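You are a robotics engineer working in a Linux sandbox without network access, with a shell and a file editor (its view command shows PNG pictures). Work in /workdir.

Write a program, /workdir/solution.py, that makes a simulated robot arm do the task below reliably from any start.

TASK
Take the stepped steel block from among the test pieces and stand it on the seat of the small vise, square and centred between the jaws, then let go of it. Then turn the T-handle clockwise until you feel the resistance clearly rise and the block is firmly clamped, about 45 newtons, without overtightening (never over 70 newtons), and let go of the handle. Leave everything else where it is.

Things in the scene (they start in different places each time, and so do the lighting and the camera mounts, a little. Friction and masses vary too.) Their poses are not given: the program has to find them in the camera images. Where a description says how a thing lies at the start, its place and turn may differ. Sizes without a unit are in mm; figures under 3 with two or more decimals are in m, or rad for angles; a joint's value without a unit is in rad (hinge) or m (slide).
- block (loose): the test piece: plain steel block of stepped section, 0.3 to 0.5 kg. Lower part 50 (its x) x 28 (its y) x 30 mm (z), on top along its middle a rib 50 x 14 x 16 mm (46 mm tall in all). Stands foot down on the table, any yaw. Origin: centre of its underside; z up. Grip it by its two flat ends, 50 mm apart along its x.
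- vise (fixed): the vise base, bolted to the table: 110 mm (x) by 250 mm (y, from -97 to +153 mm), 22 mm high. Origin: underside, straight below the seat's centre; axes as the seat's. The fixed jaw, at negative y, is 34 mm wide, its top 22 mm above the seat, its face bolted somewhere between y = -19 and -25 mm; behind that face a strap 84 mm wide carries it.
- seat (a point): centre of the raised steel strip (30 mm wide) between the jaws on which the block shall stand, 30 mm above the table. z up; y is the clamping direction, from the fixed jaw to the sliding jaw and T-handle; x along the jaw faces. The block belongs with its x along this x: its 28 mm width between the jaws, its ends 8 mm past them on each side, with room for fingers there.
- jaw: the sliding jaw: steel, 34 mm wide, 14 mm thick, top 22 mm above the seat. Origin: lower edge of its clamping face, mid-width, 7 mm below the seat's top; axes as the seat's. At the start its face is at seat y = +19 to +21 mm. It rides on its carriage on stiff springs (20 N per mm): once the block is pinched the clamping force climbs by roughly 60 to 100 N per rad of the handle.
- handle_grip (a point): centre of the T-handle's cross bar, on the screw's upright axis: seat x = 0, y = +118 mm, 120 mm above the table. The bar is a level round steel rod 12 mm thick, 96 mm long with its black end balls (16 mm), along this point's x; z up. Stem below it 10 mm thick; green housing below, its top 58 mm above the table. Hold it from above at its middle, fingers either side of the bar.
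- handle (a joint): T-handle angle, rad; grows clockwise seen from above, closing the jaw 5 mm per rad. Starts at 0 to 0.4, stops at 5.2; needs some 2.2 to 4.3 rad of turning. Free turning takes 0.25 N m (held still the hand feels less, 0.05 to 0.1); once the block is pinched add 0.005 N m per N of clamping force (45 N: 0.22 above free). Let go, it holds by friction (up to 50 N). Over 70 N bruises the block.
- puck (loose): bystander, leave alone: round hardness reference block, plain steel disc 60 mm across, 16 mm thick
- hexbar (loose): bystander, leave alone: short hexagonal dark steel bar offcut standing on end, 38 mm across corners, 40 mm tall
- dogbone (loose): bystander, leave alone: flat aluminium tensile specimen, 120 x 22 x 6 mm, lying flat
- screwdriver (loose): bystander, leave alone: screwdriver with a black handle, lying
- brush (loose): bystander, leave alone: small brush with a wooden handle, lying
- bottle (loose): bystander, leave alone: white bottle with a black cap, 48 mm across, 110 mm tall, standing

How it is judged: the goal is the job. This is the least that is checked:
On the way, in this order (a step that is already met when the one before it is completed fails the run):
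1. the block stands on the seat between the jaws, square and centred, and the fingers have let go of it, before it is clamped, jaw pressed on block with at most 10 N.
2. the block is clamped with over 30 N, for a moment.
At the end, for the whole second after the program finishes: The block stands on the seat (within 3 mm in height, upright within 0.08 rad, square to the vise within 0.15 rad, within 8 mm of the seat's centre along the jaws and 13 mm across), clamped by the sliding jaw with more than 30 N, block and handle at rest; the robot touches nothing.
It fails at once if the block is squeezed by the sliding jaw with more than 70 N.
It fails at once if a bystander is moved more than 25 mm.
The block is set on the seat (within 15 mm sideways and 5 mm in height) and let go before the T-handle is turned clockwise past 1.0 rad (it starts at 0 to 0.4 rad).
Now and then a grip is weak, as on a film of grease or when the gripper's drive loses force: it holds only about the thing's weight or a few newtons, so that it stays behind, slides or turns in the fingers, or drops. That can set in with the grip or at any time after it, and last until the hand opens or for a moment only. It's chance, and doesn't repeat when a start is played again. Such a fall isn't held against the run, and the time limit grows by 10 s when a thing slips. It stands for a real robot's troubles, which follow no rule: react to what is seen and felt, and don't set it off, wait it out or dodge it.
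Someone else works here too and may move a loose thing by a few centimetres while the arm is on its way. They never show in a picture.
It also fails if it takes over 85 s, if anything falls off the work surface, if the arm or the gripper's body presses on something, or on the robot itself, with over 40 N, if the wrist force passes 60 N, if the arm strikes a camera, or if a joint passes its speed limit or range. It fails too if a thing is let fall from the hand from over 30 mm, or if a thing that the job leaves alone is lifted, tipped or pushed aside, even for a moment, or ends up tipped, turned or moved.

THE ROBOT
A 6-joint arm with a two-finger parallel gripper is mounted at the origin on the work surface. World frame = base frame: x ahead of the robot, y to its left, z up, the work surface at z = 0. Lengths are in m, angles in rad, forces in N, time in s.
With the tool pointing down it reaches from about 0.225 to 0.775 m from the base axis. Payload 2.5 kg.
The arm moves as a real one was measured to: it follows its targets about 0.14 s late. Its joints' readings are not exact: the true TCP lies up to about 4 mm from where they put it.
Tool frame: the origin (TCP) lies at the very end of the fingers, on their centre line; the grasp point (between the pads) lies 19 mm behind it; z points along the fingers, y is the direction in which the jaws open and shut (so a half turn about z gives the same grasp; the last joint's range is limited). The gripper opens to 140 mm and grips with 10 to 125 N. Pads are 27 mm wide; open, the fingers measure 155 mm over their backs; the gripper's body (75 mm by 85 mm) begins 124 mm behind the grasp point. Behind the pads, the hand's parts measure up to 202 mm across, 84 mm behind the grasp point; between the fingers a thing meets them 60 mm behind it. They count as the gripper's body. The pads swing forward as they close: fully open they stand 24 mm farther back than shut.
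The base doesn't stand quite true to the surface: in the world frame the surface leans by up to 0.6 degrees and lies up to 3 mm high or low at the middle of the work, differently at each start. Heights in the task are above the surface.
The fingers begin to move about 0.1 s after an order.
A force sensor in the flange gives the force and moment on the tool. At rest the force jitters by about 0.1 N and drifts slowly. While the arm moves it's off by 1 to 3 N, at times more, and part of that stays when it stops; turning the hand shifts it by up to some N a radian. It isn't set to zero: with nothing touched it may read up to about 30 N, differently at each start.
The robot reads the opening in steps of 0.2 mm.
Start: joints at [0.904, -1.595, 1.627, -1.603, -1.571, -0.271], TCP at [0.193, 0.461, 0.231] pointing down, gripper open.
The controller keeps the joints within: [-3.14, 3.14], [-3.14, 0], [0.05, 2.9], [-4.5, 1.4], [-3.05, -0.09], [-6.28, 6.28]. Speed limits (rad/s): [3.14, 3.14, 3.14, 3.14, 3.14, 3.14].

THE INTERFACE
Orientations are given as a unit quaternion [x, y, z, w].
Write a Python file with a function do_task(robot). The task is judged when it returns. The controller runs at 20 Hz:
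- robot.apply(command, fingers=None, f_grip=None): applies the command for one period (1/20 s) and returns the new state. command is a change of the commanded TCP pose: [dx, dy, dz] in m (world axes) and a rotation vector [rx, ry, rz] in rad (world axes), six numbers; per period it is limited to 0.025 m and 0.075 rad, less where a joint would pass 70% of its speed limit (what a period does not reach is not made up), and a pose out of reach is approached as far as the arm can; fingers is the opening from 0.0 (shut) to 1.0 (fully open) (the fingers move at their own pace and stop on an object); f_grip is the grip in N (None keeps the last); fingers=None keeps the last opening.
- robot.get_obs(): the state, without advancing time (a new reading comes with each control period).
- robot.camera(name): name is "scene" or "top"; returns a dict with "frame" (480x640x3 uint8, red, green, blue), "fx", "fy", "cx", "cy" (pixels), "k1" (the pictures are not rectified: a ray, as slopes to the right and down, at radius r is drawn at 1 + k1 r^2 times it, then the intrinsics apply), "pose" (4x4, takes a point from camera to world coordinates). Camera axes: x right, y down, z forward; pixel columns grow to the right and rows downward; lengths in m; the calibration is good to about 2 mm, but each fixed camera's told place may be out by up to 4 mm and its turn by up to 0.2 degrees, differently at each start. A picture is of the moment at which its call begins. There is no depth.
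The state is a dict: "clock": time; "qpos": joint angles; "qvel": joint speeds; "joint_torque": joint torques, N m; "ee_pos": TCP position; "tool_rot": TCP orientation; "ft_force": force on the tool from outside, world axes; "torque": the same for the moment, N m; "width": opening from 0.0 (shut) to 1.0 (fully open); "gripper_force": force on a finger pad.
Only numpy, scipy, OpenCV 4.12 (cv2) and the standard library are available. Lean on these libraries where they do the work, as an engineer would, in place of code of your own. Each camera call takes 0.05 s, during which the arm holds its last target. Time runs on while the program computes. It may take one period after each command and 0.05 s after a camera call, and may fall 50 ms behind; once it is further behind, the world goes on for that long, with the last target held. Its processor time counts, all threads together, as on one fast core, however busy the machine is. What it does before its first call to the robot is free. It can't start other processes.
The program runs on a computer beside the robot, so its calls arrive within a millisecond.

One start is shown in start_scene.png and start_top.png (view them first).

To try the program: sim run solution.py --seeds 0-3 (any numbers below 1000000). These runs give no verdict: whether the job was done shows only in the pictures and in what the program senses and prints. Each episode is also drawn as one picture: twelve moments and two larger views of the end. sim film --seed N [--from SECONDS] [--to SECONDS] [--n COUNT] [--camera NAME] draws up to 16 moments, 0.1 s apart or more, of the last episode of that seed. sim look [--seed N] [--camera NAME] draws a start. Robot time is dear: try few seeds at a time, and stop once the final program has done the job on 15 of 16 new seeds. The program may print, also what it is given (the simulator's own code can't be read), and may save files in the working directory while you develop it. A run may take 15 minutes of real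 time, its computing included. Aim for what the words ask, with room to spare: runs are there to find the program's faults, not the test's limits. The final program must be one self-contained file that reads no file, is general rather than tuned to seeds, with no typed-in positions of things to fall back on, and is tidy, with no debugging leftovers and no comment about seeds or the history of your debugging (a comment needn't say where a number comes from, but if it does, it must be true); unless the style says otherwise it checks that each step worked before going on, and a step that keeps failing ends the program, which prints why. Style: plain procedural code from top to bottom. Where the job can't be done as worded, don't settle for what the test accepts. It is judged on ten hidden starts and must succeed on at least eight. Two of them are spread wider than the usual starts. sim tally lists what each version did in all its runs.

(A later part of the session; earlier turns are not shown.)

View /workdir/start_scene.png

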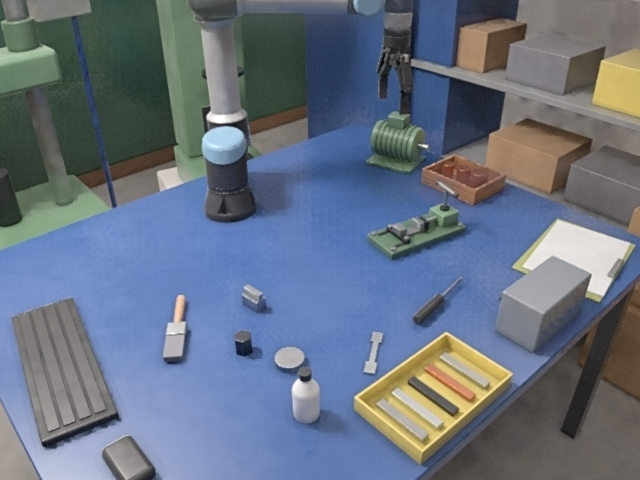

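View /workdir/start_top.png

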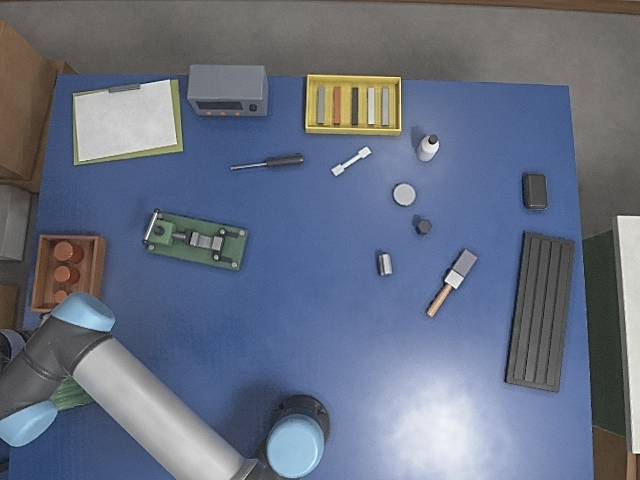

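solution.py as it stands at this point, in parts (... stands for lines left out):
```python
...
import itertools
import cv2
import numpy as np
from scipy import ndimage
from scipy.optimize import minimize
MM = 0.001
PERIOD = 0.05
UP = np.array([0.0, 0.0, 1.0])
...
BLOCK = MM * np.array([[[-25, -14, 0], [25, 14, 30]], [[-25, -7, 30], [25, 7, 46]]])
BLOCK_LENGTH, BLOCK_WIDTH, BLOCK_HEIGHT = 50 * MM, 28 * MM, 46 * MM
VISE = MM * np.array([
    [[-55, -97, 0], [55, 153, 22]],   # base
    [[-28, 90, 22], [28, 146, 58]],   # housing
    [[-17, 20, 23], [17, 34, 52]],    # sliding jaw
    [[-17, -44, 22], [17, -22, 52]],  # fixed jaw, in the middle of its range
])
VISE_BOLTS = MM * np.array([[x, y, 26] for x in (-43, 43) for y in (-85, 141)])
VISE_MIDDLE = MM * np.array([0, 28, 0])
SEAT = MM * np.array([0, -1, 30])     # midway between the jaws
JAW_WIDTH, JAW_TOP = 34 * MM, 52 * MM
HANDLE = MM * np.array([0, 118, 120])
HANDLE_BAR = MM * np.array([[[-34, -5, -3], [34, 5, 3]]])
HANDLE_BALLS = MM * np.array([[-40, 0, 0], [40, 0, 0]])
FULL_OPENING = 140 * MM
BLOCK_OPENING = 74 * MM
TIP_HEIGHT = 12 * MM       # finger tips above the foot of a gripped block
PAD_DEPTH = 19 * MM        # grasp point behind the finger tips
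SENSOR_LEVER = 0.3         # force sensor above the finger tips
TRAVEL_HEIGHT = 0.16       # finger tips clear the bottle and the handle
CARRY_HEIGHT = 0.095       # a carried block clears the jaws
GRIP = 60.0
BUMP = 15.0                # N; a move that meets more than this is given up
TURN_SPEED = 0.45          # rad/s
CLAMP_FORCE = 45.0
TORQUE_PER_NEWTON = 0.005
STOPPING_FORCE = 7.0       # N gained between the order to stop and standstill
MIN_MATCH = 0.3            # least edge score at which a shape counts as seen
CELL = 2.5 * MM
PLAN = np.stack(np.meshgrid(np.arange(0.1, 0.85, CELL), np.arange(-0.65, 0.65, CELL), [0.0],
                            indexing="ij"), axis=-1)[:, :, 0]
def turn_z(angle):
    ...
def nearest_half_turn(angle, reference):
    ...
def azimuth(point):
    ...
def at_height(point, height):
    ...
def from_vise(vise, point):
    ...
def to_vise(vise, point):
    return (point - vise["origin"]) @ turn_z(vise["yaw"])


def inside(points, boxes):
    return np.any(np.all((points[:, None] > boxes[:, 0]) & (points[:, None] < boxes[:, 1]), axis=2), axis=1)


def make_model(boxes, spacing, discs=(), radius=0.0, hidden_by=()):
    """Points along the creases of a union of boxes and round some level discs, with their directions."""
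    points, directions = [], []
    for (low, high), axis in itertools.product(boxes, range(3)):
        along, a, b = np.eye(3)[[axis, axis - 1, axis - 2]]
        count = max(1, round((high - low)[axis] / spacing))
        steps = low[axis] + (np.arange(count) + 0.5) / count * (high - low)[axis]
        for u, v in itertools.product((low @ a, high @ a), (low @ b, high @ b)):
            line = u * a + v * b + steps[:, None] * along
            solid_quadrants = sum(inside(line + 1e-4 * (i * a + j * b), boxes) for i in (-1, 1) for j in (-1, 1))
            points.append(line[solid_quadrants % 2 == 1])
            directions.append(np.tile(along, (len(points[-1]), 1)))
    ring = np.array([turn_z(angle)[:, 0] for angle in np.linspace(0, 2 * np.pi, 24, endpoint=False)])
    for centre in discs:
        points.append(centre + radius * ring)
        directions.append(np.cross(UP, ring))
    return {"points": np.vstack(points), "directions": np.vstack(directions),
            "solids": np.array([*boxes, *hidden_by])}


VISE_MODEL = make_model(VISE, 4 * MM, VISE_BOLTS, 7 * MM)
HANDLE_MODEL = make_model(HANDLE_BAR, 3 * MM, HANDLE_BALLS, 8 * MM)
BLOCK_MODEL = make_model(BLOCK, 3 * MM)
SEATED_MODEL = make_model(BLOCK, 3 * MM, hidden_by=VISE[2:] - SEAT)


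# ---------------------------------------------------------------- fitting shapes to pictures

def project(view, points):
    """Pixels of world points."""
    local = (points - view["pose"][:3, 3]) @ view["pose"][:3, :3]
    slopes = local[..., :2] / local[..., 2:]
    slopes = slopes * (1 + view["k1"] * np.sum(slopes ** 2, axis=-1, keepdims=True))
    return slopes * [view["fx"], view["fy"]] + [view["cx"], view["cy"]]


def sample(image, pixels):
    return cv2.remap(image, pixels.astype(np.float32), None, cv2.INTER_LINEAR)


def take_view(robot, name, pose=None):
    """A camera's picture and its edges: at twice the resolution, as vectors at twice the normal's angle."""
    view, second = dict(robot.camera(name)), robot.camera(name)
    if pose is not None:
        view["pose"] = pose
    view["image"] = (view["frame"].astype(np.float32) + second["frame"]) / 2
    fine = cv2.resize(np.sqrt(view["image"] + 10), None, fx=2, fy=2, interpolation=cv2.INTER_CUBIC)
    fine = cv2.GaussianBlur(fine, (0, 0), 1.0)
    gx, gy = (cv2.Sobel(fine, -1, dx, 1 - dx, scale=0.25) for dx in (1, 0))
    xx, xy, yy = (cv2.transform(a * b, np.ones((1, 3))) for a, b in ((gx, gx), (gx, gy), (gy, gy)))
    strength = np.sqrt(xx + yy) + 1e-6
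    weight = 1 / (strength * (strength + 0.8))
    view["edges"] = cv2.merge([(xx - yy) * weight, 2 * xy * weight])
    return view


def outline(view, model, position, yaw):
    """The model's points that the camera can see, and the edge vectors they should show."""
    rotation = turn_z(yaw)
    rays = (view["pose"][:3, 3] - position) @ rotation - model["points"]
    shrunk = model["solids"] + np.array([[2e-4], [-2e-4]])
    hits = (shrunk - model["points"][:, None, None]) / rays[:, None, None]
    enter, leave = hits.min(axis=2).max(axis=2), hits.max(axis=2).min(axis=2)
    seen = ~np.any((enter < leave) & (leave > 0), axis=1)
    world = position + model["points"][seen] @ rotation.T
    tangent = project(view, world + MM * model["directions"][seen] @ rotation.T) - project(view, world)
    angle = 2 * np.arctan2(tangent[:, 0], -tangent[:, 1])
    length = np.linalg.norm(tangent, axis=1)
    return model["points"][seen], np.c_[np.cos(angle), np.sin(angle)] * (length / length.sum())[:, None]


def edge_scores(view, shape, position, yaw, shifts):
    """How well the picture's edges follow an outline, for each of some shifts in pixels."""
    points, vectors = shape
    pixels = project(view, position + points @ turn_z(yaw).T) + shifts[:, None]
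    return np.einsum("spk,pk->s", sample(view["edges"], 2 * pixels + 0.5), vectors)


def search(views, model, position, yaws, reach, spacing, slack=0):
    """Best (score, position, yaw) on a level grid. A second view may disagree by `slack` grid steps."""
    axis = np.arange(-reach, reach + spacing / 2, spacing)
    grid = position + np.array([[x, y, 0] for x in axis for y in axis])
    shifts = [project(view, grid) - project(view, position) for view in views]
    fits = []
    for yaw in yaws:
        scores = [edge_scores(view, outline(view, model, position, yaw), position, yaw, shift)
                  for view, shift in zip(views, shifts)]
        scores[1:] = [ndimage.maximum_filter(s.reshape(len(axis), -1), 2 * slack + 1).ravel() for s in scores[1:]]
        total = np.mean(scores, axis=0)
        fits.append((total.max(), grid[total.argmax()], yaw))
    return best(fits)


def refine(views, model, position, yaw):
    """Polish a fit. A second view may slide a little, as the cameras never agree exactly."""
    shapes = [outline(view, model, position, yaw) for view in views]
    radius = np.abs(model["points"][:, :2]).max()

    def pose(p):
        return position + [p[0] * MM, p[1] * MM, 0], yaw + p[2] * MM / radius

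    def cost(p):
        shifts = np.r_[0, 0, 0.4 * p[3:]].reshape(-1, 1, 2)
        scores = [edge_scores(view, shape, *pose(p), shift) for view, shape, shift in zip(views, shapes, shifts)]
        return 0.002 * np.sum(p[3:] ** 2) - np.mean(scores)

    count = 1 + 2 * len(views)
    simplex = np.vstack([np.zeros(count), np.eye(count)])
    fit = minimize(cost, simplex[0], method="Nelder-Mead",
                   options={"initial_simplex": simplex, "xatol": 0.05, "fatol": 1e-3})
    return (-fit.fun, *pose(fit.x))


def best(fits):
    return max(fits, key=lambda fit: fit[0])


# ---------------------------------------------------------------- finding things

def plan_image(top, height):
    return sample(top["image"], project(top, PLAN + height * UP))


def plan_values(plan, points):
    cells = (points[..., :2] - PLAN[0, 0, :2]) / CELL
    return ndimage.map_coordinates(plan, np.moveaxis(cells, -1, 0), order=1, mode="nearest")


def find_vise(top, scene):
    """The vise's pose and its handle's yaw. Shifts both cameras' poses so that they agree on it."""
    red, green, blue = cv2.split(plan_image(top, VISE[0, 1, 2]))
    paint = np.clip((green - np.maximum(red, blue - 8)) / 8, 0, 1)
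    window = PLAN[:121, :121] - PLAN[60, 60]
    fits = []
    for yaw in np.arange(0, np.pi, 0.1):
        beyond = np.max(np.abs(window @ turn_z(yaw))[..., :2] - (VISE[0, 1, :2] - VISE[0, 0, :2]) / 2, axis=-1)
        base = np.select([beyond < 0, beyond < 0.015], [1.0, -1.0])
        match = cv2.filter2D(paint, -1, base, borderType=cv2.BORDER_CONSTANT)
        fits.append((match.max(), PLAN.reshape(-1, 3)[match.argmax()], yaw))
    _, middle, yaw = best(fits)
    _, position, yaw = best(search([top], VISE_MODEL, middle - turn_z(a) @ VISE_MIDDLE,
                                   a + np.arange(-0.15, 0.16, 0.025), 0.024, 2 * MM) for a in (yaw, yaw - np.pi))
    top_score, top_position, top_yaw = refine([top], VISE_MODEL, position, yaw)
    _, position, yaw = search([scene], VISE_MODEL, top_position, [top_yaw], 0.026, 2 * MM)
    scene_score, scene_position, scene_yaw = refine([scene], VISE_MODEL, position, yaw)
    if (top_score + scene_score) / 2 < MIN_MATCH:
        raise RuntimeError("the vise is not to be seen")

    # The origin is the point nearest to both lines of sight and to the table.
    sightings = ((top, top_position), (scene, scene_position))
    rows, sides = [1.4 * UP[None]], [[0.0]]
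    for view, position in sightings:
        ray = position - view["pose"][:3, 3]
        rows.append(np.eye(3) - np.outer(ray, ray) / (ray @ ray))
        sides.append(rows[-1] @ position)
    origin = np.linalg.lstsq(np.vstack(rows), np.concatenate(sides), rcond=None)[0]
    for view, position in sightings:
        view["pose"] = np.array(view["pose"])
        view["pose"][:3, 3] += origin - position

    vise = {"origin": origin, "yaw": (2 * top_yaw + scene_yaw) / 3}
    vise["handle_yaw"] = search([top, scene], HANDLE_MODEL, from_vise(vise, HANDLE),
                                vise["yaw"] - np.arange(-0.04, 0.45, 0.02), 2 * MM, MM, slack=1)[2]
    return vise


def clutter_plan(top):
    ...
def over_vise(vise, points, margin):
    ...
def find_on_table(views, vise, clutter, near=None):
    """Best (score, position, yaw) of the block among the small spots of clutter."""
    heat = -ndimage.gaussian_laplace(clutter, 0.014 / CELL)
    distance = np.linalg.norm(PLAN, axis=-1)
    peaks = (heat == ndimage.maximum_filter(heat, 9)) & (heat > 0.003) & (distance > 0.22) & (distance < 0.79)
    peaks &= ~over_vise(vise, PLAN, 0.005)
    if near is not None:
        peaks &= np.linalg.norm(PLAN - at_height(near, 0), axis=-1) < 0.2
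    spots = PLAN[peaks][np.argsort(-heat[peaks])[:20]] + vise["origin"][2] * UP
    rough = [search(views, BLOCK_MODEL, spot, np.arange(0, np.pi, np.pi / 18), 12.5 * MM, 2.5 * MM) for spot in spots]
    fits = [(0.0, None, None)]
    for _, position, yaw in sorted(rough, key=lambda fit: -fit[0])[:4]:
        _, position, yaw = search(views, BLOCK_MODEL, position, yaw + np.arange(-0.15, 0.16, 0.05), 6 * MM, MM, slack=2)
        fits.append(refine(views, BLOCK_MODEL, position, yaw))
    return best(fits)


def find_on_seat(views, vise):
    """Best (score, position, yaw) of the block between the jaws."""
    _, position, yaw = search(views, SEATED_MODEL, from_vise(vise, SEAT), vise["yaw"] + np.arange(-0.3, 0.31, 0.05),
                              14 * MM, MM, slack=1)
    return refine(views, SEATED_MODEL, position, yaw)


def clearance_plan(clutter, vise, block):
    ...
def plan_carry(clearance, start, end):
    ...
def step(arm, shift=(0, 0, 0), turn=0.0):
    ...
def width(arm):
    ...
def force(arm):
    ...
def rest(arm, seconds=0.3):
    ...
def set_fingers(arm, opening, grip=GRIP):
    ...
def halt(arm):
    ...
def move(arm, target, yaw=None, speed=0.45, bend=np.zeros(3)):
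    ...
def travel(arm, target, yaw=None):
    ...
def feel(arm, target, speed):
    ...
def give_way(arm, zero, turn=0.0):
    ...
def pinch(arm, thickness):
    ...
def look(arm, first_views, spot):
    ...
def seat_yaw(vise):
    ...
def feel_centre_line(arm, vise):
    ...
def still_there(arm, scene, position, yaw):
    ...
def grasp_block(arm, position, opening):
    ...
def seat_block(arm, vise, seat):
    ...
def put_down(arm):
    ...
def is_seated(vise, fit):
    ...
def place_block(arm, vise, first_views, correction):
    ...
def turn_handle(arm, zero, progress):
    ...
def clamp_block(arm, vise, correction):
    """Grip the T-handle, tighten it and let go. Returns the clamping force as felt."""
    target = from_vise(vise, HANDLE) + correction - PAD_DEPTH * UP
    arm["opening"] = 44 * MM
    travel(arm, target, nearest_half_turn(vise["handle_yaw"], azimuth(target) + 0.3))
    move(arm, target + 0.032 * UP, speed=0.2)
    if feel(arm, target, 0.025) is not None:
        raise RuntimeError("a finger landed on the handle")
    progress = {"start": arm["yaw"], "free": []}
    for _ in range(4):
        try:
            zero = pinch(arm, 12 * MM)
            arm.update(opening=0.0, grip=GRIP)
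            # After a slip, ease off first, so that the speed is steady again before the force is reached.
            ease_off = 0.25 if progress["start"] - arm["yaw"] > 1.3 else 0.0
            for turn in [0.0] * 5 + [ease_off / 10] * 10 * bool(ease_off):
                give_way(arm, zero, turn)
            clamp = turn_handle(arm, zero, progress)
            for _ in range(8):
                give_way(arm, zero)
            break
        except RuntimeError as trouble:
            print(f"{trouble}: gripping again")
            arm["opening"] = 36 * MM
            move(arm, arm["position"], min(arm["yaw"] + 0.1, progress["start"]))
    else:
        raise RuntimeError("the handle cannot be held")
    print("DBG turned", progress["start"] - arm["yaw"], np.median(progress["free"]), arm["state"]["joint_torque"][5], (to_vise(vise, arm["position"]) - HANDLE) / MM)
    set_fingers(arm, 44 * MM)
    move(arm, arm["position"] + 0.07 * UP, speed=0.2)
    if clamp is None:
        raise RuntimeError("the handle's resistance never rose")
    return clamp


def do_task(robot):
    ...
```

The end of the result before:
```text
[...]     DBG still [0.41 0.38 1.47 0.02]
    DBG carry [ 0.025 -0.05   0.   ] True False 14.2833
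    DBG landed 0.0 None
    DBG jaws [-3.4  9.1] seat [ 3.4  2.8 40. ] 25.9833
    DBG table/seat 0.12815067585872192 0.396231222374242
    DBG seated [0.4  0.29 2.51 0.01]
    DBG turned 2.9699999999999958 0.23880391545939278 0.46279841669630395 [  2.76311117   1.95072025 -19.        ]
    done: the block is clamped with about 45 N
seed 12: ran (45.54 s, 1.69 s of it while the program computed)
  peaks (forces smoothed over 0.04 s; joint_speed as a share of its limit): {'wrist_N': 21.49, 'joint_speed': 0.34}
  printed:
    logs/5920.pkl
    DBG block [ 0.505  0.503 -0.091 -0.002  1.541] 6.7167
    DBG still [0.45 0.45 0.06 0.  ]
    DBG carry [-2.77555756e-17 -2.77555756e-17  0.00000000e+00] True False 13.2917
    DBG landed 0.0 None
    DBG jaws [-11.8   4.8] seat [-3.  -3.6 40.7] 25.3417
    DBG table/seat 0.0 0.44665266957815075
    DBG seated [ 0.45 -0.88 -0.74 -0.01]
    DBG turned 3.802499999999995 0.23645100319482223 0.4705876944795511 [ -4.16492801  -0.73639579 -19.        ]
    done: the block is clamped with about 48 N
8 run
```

```bash
cd /workdir; cat > ds.py <<'E'
import pickle,glob,numpy as np,cv2,os
import solution as S
class Fake:
    def __init__(s,shots): s.s=list(shots)
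    def camera(s,n): return s.s.pop(0)
def build():
    out=[];seen=set()
    for f in sorted(glob.glob('logs/*.pkl'))+sorted(glob.glob('data/g*.pkl')):
        key=os.path.basename(f)[:-4].split('_')[-1]
        if key in seen: continue
        d=pickle.load(open(f,'rb'))
        if f.startswith('data'): sets=[d[1]['top'][:2]+d[1]['scene'][:2]]
        else:
            sh=d[1];names=[s[0] for s in sh]
            sets=[[s[2] for s in sh[i:i+4]] for i in range(len(sh)) if names[i:i+4]==['top','top','scene','scene']]
        seen.add(key);out.append((key,sets))
    return out
def views(sets):
    r=Fake(sets[0]);v=[S.take_view(r,'top'),S.take_view(r,'scene')];vise=S.find_vise(*v);V=[v]
    for s in sets[1:]:
        r=Fake(s);V.append([S.take_view(r,'top',v[0]['pose']),S.take_view(r,'scene',v[1]['pose'])])
    return vise,V
def overlay(view,model,pos,yaw,w=19,h=19,s=6,dots=True):
    pts,_=S.outline(view,model,pos,yaw);uv=S.project(view,pos+pts@S.turn_z(yaw).T)
    c=((uv.min(0)+uv.max(0))/2).astype(int)
    im=cv2.getRectSubPix(view['image'].astype('u1'),(2*w+1,2*h+1),(float(c[0]),float(c[1])))
    im=cv2.resize(im,None,fx=s,fy=s,interpolation=cv2.INTER_CUBIC)[...,::-1].copy()
    if dots:
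      for p in (uv-c+[w,h]+.5)*s-.5: cv2.circle(im,tuple(np.round(p).astype(int).tolist()),1,(0,0,255),-1)
    return im
E
cat > t3.py <<'E'
from ds import *
ims=[]
for key,sets in build():
    if key not in('2875','6383','375','538'): continue
    vise,V=views(sets)
    for v in V[:2]:
        f=S.find_on_table(v,vise,S.clutter_plan(v[0]));print(key,f)
        ims.append(np.hstack([overlay(x,S.BLOCK_MODEL,*f[1:],dots=d) for x in v for d in (1,0)]))
cv2.imwrite('z.png',np.vstack([np.hstack(ims[i*2:i*2+2]) for i in range(4)]))
E
python3 t3.py
```

View /workdir/z.png

```text
2875 (np.float64(0.3637368937531247), array([ 0.38974393, -0.2366974 ,  0.00042937]), np.float64(0.2656415991861731))
2875 (np.float64(0.3466678549989488), array([ 0.39011346, -0.23677179,  0.00042937]), np.float64(0.2270371526796333))
375 (np.float64(0.4221669531455355), array([ 0.40101724, -0.2683369 , -0.00149862]), np.float64(1.3356382234126072))
375 (np.float64(0.3785757556216911), array([ 0.41027468, -0.2552269 , -0.00149862]), np.float64(1.3451520025646952))
538 (np.float64(0.39621732000283455), array([ 0.5143528 , -0.22922253,  0.00113856]), np.float64(0.01344442454655432))
538 (np.float64(0.4126782299391112), array([ 0.53168602, -0.23902019,  0.00113856]), np.float64(0.023225810355975166))
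6383 (np.float64(0.44864027841286197), array([ 3.89527195e-01, -3.89291885e-01, -2.03652218e-04]), np.float64(2.0255237412760763))
6383 (np.float64(0.39120660987749545), array([ 3.83066116e-01, -3.66014438e-01, -2.03652218e-04]), np.float64(2.0310566804883594))
```

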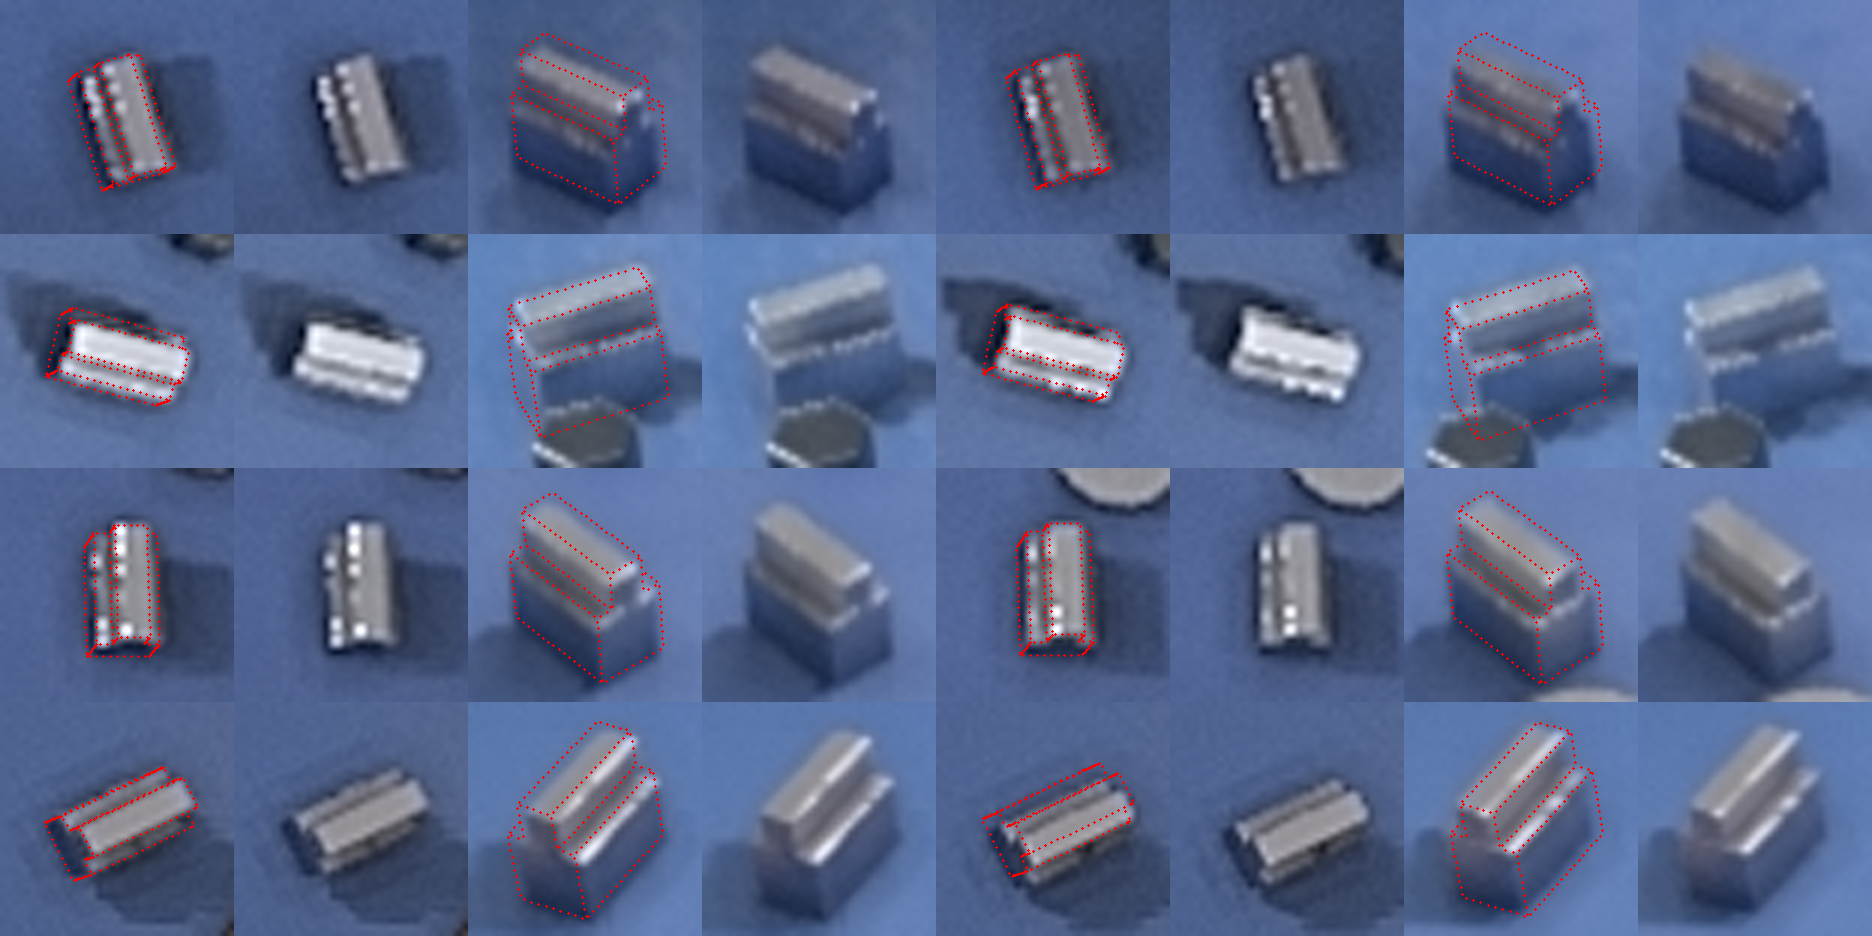

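```bash
cd /workdir; python3 - <<'E'
s=open('solution.py').read()
a=s.index('def make_model');b=s.index('# ---------------------------------------------------------------- fitting')
s=s[:a]+'''def make_model(boxes, spacing, discs=(), radius=0.0, hidden_by=()):
    """Points along the creases of a union of boxes and round some level discs, with their directions."""
    points, directions = [], []
    for (low, high), axis in itertools.product(boxes, range(3)):
        along, a, b = np.eye(3)[[axis, axis - 1, axis - 2]]
        count = max(1, round((high - low)[axis] / spacing))
        steps = low[axis] + (np.arange(count) + 0.5) / count * (high - low)[axis]
        for u, v in itertools.product((low @ a, high @ a), (low @ b, high @ b)):
            line = u * a + v * b + steps[:, None] * along
            solid_quadrants = sum(inside(line + 1e-4 * (i * a + j * b), boxes) for i in (-1, 1) for j in (-1, 1))
            points.append(line[solid_quadrants % 2 == 1])
            directions.append(np.tile(along, (len(points[-1]), 1)))
    ring = np.array([turn_z(angle)[:, 0] for angle in np.linspace(0, 2 * np.pi, 24, endpoint=False)])
    for centre in discs:
        points.append(centre + radius * ring)
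        directions.append(np.cross(UP, ring))
    points = np.vstack(points)
    return {"points": points, "directions": np.vstack(directions), "tones": np.zeros(len(points)),
            "solids": np.array([*boxes, *hidden_by])}


def make_loose_model(boxes):
    """A steel thing on the table: its creases, its top faces (tone 1) and the bare table round it (tone -1)."""
    model = make_model(boxes, 3 * MM)
    tops = np.array([[x, y, high[2]] for low, high in boxes
                     for x in np.linspace(low[0] + 2.5 * MM, high[0] - 2.5 * MM, 6)
                     for y in np.linspace(low[1] + 2.5 * MM, high[1] - 2.5 * MM, 5)])
    low, high = boxes[:, 0].min(axis=0) - 6 * MM, boxes[:, 1].max(axis=0) + 6 * MM
    xs, ys = np.linspace(low[0], high[0], 9), np.linspace(low[1], high[1], 7)
    around = np.array([[x, y, boxes[0, 1, 2]] for x in xs for y in ys if x in xs[[0, -1]] or y in ys[[0, -1]]])
    model["points"] = np.vstack([model["points"], tops, around])
    model["directions"] = np.vstack([model["directions"], 0 * tops, 0 * around])
    model["tones"] = np.r_[model["tones"], np.ones(len(tops)), -np.ones(len(around))]
    return model


VISE_MODEL = make_model(VISE, 4 * MM, VISE_BOLTS, 7 * MM)
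HANDLE_MODEL = make_model(HANDLE_BAR, 3 * MM, HANDLE_BALLS, 8 * MM)
BLOCK_MODEL = make_loose_model(BLOCK)
SEATED_MODEL = make_model(BLOCK, 3 * MM, hidden_by=VISE[2:] - SEAT)


'''+s[b:]
a=s.index('def take_view');b=s.index('def best(')
s=s[:a]+'''def take_view(robot, name, pose=None):
    """A camera's picture and its features at twice the resolution.

    The features are the edges, as vectors at twice the angle of their normal so that their
    polarity does not matter, and how much paler than the blue table a pixel is.
    """
    view, second = dict(robot.camera(name)), robot.camera(name)
    if pose is not None:
        view["pose"] = pose
    view["image"] = (view["frame"].astype(np.float32) + second["frame"]) / 2
    fine = cv2.resize(np.sqrt(view["image"] + 10), None, fx=2, fy=2, interpolation=cv2.INTER_CUBIC)
    fine = cv2.GaussianBlur(fine, (0, 0), 1.0)
    gx, gy = (cv2.Sobel(fine, -1, dx, 1 - dx, scale=0.25) for dx in (1, 0))
    xx, xy, yy = (cv2.transform(a * b, np.ones((1, 3))) for a, b in ((gx, gx), (gx, gy), (gy, gy)))
    strength = np.sqrt(xx + yy) + 1e-6
    weight = 1 / (strength * (strength + 0.8))
    red = view["image"][..., 0]
    pale = np.clip(np.log((red + 10) / (cv2.medianBlur(red.astype(np.uint8), 51) + np.float32(10))) / 0.3, 0, 1)
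    view["features"] = cv2.merge([(xx - yy) * weight, 2 * xy * weight, cv2.resize(pale, None, fx=2, fy=2)])
    return view


def template(view, model, position, yaw):
    """The model's points that the camera can see, and the features they should show."""
    rotation = turn_z(yaw)
    rays = (view["pose"][:3, 3] - position) @ rotation - model["points"]
    shrunk = model["solids"] + np.array([[2e-4], [-2e-4]])
    hits = (shrunk - model["points"][:, None, None]) / rays[:, None, None]
    enter, leave = hits.min(axis=2).max(axis=2), hits.max(axis=2).min(axis=2)
    seen = ~np.any((enter < leave) & (leave > 0), axis=1)
    world = position + model["points"][seen] @ rotation.T
    tangent = project(view, world + MM * model["directions"][seen] @ rotation.T) - project(view, world)
    angle = 2 * np.arctan2(tangent[:, 0], -tangent[:, 1])
    length = np.linalg.norm(tangent, axis=1)
    share = length / length.sum()
    tones = model["tones"][seen]
    tones = 0.25 * tones / np.sum(tones[:, None] == tones, axis=1)
    return model["points"][seen], np.c_[share * np.cos(angle), share * np.sin(angle), tones]


def match(view, shape, position, yaw, shifts):
    """How well the picture shows a template, for each of some shifts in pixels."""
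    points, features = shape
    pixels = project(view, position + points @ turn_z(yaw).T) + shifts[:, None]
    return sample(view["features"], 2 * pixels + 0.5).reshape(len(shifts), -1) @ features.ravel().astype(np.float32)


def search(views, model, position, yaws, reach, spacing, heights=(0.0,)):
    """Best (score, position, yaw) on a grid. A second view may disagree by one step of the grid."""
    axis = np.arange(-reach, reach + spacing / 2, spacing)
    grid = position + np.array(list(itertools.product(axis, axis, heights)))
    shifts = [project(view, grid) - project(view, position) for view in views]
    fits = []
    for yaw in yaws:
        scores = [match(view, template(view, model, position, yaw), position, yaw, shift)
                  for view, shift in zip(views, shifts)]
        scores[1:] = [ndimage.maximum_filter(s.reshape(len(axis), len(axis), -1), (3, 3, 1)).ravel()
                      for s in scores[1:]]
        total = np.mean(scores, axis=0)
        fits.append((total.max(), grid[total.argmax()], yaw))
    return best(fits)


def refine(views, model, position, yaw):
    """Polish a fit. A second view may slide a little, as the cameras never agree exactly."""
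    shapes = [template(view, model, position, yaw) for view in views]
    radius = np.abs(model["points"][:, :2]).max()

    def pose(p):
        return position + [p[0] * MM, p[1] * MM, 0], yaw + p[2] * MM / radius

    def cost(p):
        shifts = np.r_[0, 0, 0.4 * p[3:]].reshape(-1, 1, 2)
        scores = [match(view, shape, *pose(p), shift) for view, shape, shift in zip(views, shapes, shifts)]
        return 0.002 * np.sum(p[3:] ** 2) - np.mean(scores)

    count = 1 + 2 * len(views)
    simplex = np.vstack([np.zeros(count), np.eye(count)])
    fit = minimize(cost, simplex[0], method="Nelder-Mead",
                   options={"initial_simplex": simplex, "xatol": 0.05, "fatol": 1e-3})
    return (-fit.fun, *pose(fit.x))


'''+s[b:]
s=s.replace("2 * MM, MM, slack=1)[2]","2 * MM, MM)[2]").replace("14 * MM, MM, slack=1)","14 * MM, MM)")
a=s.index('    rough = [search');b=s.index('def find_on_seat')
s=s[:a]+'''    rough = [search(views, BLOCK_MODEL, spot, np.arange(0, np.pi, np.pi / 18), 10 * MM, 2.5 * MM, (-3 * MM, 3 * MM))
             for spot in spots]
    fits = [(0.0, None, None)]
    for _, position, yaw in sorted(rough, key=lambda fit: -fit[0])[:3]:
        _, position, yaw = search(views, BLOCK_MODEL, at_height(position, vise["origin"][2]),
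                                  yaw + np.arange(-0.15, 0.16, 0.05), 6 * MM, 1.5 * MM, np.linspace(-6, 6, 7) * MM)
        fits.append(refine(views, BLOCK_MODEL, position, yaw))
    print("DBG fits", np.round([f[0] for f in fits[1:]], 2))
    return best(fits)


'''+s[b:]
open('solution.py','w').write(s)
E
sed -i 's/S.outline/S.template/' ds.py
cat > t3.py <<'E'
from ds import *
import time
ims=[]
for key,sets in build():
    vise,V=views(sets)
    for i,v in enumerate(V):
        t=time.process_time()
        f=S.find_on_table(v,vise,S.clutter_plan(v[0]));t=time.process_time()-t
        st=S.find_on_seat(v,vise)[0]
        one=[S.refine([x],S.BLOCK_MODEL,*f[1:]) for x in v]
        print('    ',key,i,'seat %.2f'%st,f[1].round(4),round(f[2],2),'dz',round((f[1][2]-vise['origin'][2])*1e3),[(round(o[0],2),round(np.linalg.norm(o[1]-f[1])*1e3,1)) for o in one],'h %.2f'%(vise['yaw']-vise['handle_yaw']),round(t,1))
        if st<.25: ims.append(np.hstack([overlay(x,S.BLOCK_MODEL,*f[1:]) for x in v]))
ims+=[ims[0]*0]*4
cv2.imwrite('z.png',np.vstack([np.hstack(ims[i*4:i*4+4]) for i in range(len(ims)//4)]))
E
OMP_NUM_THREADS=1 python3 t3.py | sed 's/np.float64//g' | paste - -
```

View /workdir/z.png

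```text
DBG fits [0.72 0.46 0.36]	     10506 0 seat 0.07 [ 0.5476 -0.34    0.0011] 2.35 dz 2 [((0.81), (0.3)), ((0.63), (1.1))] h 0.06 4.3
DBG fits [0.45 0.36 0.33]	     10506 1 seat 0.40 [ 0.2973 -0.3949 -0.0069] 2.78 dz -6 [((0.66), (0.5)), ((0.42), (16.2))] h 0.06 4.6
DBG fits [0.71 0.35 0.37]	     16125 0 seat 0.07 [ 0.4824 -0.3678 -0.0006] 2.58 dz -2 [((0.72), (0.2)), ((0.72), (1.9))] h 0.06 4.9
DBG fits [0.36 0.37 0.28]	     16125 1 seat 0.40 [ 0.2847 -0.3994 -0.0046] 2.8 dz -6 [((0.63), (2.0)), ((0.34), (16.6))] h 0.06 4.7
DBG fits [0.68 0.41 0.42]	     1868 0 seat 0.17 [ 0.4776 -0.079  -0.0032] 0.57 dz -2 [((0.71), (0.1)), ((0.67), (2.6))] h 0.18 2.6
DBG fits [0.41 0.33 0.29]	     1868 1 seat 0.48 [ 0.2514 -0.3377 -0.0072] 2.46 dz -6 [((0.61), (3.2)), ((0.45), (30.8))] h 0.18 2.7
DBG fits [0.7  0.42 0.38]	     2875 0 seat 0.10 [ 0.3903 -0.2377 -0.0056] 0.25 dz -6 [((0.8), (0.1)), ((0.64), (2.3))] h 0.02 3.1
DBG fits [0.63 0.37 0.37]	     2875 1 seat 0.07 [ 0.3904 -0.2377 -0.0056] 0.24 dz -6 [((0.77), (0.2)), ((0.51), (2.6))] h 0.02 4.8
DBG fits [0.38 0.36 0.31]	     2875 2 seat 0.39 [ 0.3158 -0.3868  0.0044] 2.6 dz 4 [((0.29), (1.1)), ((0.52), (3.6))] h 0.02 3.3
DBG fits [0.63 0.47 0.33]	     375 0 seat 0.15 [ 0.4009 -0.2683 -0.0015] 1.33 dz 0 [((0.72), (1.9)), ((0.57), (2.0))] h 0.16 4.2
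DBG fits [0.6  0.47 0.33]	     375 1 seat 0.14 [ 0.4102 -0.2554 -0.0015] 1.35 dz 0 [((0.71), (1.5)), ((0.53), (2.0))] h 0.16 4.1
DBG fits [0.47 0.33 0.28]	     375 2 seat 0.41 [ 0.2676 -0.3932 -0.0075] 2.6 dz -6 [((0.69), (0.7)), ((0.52), (34.5))] h 0.16 4.5
DBG fits [0.7  0.34 0.39]	     3782 0 seat 0.07 [ 0.3981 -0.2875 -0.0012] 0.29 dz -2 [((0.8), (0.6)), ((0.65), (2.7))] h 0.32 3.2
DBG fits [0.4  0.38 0.34]	     3782 1 seat 0.39 [ 0.2927  0.5655 -0.0012] -0.02 dz -2 [((0.46), (0.1)), ((0.35), (1.5))] h 0.32 3.0
DBG fits [0.84 0.41 0.38]	     4683 0 seat 0.17 [ 0.5123 -0.3776 -0.0055] 0.89 dz -6 [((0.87), (0.3)), ((0.83), (2.6))] h 0.36 3.1
DBG fits [0.38 0.34 0.29]	     4683 1 seat 0.42 [ 0.2979 -0.3429 -0.0055] 2.44 dz -6 [((0.57), (0.5)), ((0.41), (19.7))] h 0.36 2.7
DBG fits [0.64 0.42 0.35]	     538 0 seat 0.08 [ 0.5153 -0.2295 -0.0049] 0.03 dz -6 [((0.75), (0.2)), ((0.55), (2.3))] h 0.04 3.8
DBG fits [0.65 0.42 0.36]	     538 1 seat 0.08 [ 0.5324 -0.2394 -0.0029] 0.01 dz -4 [((0.76), (1.1)), ((0.55), (1.3))] h 0.04 3.6
DBG fits [0.43 0.36 0.32]	     538 2 seat 0.38 [ 0.6836 -0.1091 -0.0049] 2.62 dz -6 [((0.44), (0.8)), ((0.43), (0.8))] h 0.04 3.8
DBG fits [0.76 0.44 0.38]	     5920 0 seat 0.10 [ 5.023e-01 -9.120e-02  3.000e-04] 1.54 dz 2 [((0.84), (0.6)), ((0.68), (1.4))] h 0.06 4.1
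DBG fits [0.46 0.38 0.32]	     5920 1 seat 0.45 [ 0.2981 -0.4277 -0.0077] 2.86 dz -6 [((0.59), (1.1)), ((0.45), (14.9))] h 0.06 4.0
DBG fits [0.72 0.4  0.34]	     6383 0 seat 0.07 [ 0.3898 -0.3901 -0.0042] 2.03 dz -4 [((0.77), (0.3)), ((0.67), (2.7))] h 0.10 2.5
DBG fits [0.71 0.39 0.37]	     6383 1 seat 0.08 [ 0.377  -0.3684 -0.0042] 2.02 dz -4 [((0.78), (0.2)), ((0.62), (2.6))] h 0.10 2.7
DBG fits [0.39 0.38 0.38]	     6383 2 seat 0.36 [ 0.7235 -0.1398 -0.0042] 2.3 dz -4 [((0.39), (0.6)), ((0.41), (1.4))] h 0.10 3.0
DBG fits [0.83 0.44 0.39]	     6784 0 seat 0.08 [ 4.117e-01 -3.264e-01  4.000e-04] 0.26 dz 0 [((0.91), (0.1)), ((0.75), (0.4))] h 0.16 2.1
DBG fits [0.43 0.39 0.32]	     6784 1 seat 0.39 [ 0.7126 -0.0834 -0.0056] 2.41 dz -6 [((0.4), (0.2)), ((0.47), (1.6))] h 0.16 1.9
DBG fits [0.87 0.41 0.37]	     6908 0 seat 0.12 [ 0.6561 -0.25   -0.0026] 0.94 dz -4 [((0.88), (0.2)), ((0.86), (0.8))] h 0.32 1.8
DBG fits [0.88 0.39 0.35]	     6908 1 seat 0.11 [ 6.367e-01 -2.603e-01 -6.000e-04] 0.91 dz -2 [((0.88), (0.2)), ((0.89), (2.0))] h 0.32 1.8
DBG fits [0.37 0.4  0.36]	     6908 2 seat 0.41 [ 0.3101 -0.3683 -0.0046] 2.41 dz -6 [((0.6), (5.0)), ((0.38), (24.5))] h 0.32 1.9
DBG fits [0.71 0.36 0.36]	     7154 0 seat 0.09 [ 0.5843 -0.3256 -0.0031] 2.9 dz -6 [((0.76), (0.7)), ((0.73), (3.3))] h 0.28 1.7
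DBG fits [0.77 0.43 0.37]	     3718 0 seat 0.10 [ 5.979e-01 -2.323e-01  1.000e-04] 0.71 dz 0 [((0.82), (0.4)), ((0.72), (1.7))] h 0.18 1.9
DBG fits [0.7  0.41 0.35]	     8706 0 seat 0.18 [ 0.4338 -0.3348  0.002 ] 1.42 dz 2 [((0.74), (0.6)), ((0.68), (2.2))] h 0.38 1.8
DBG fits [0.72 0.38 0.36]	     2834 0 seat 0.10 [ 0.6625 -0.1158 -0.0027] 1.71 dz -2 [((0.89), (0.2)), ((0.57), (1.8))] h 0.14 1.8
```

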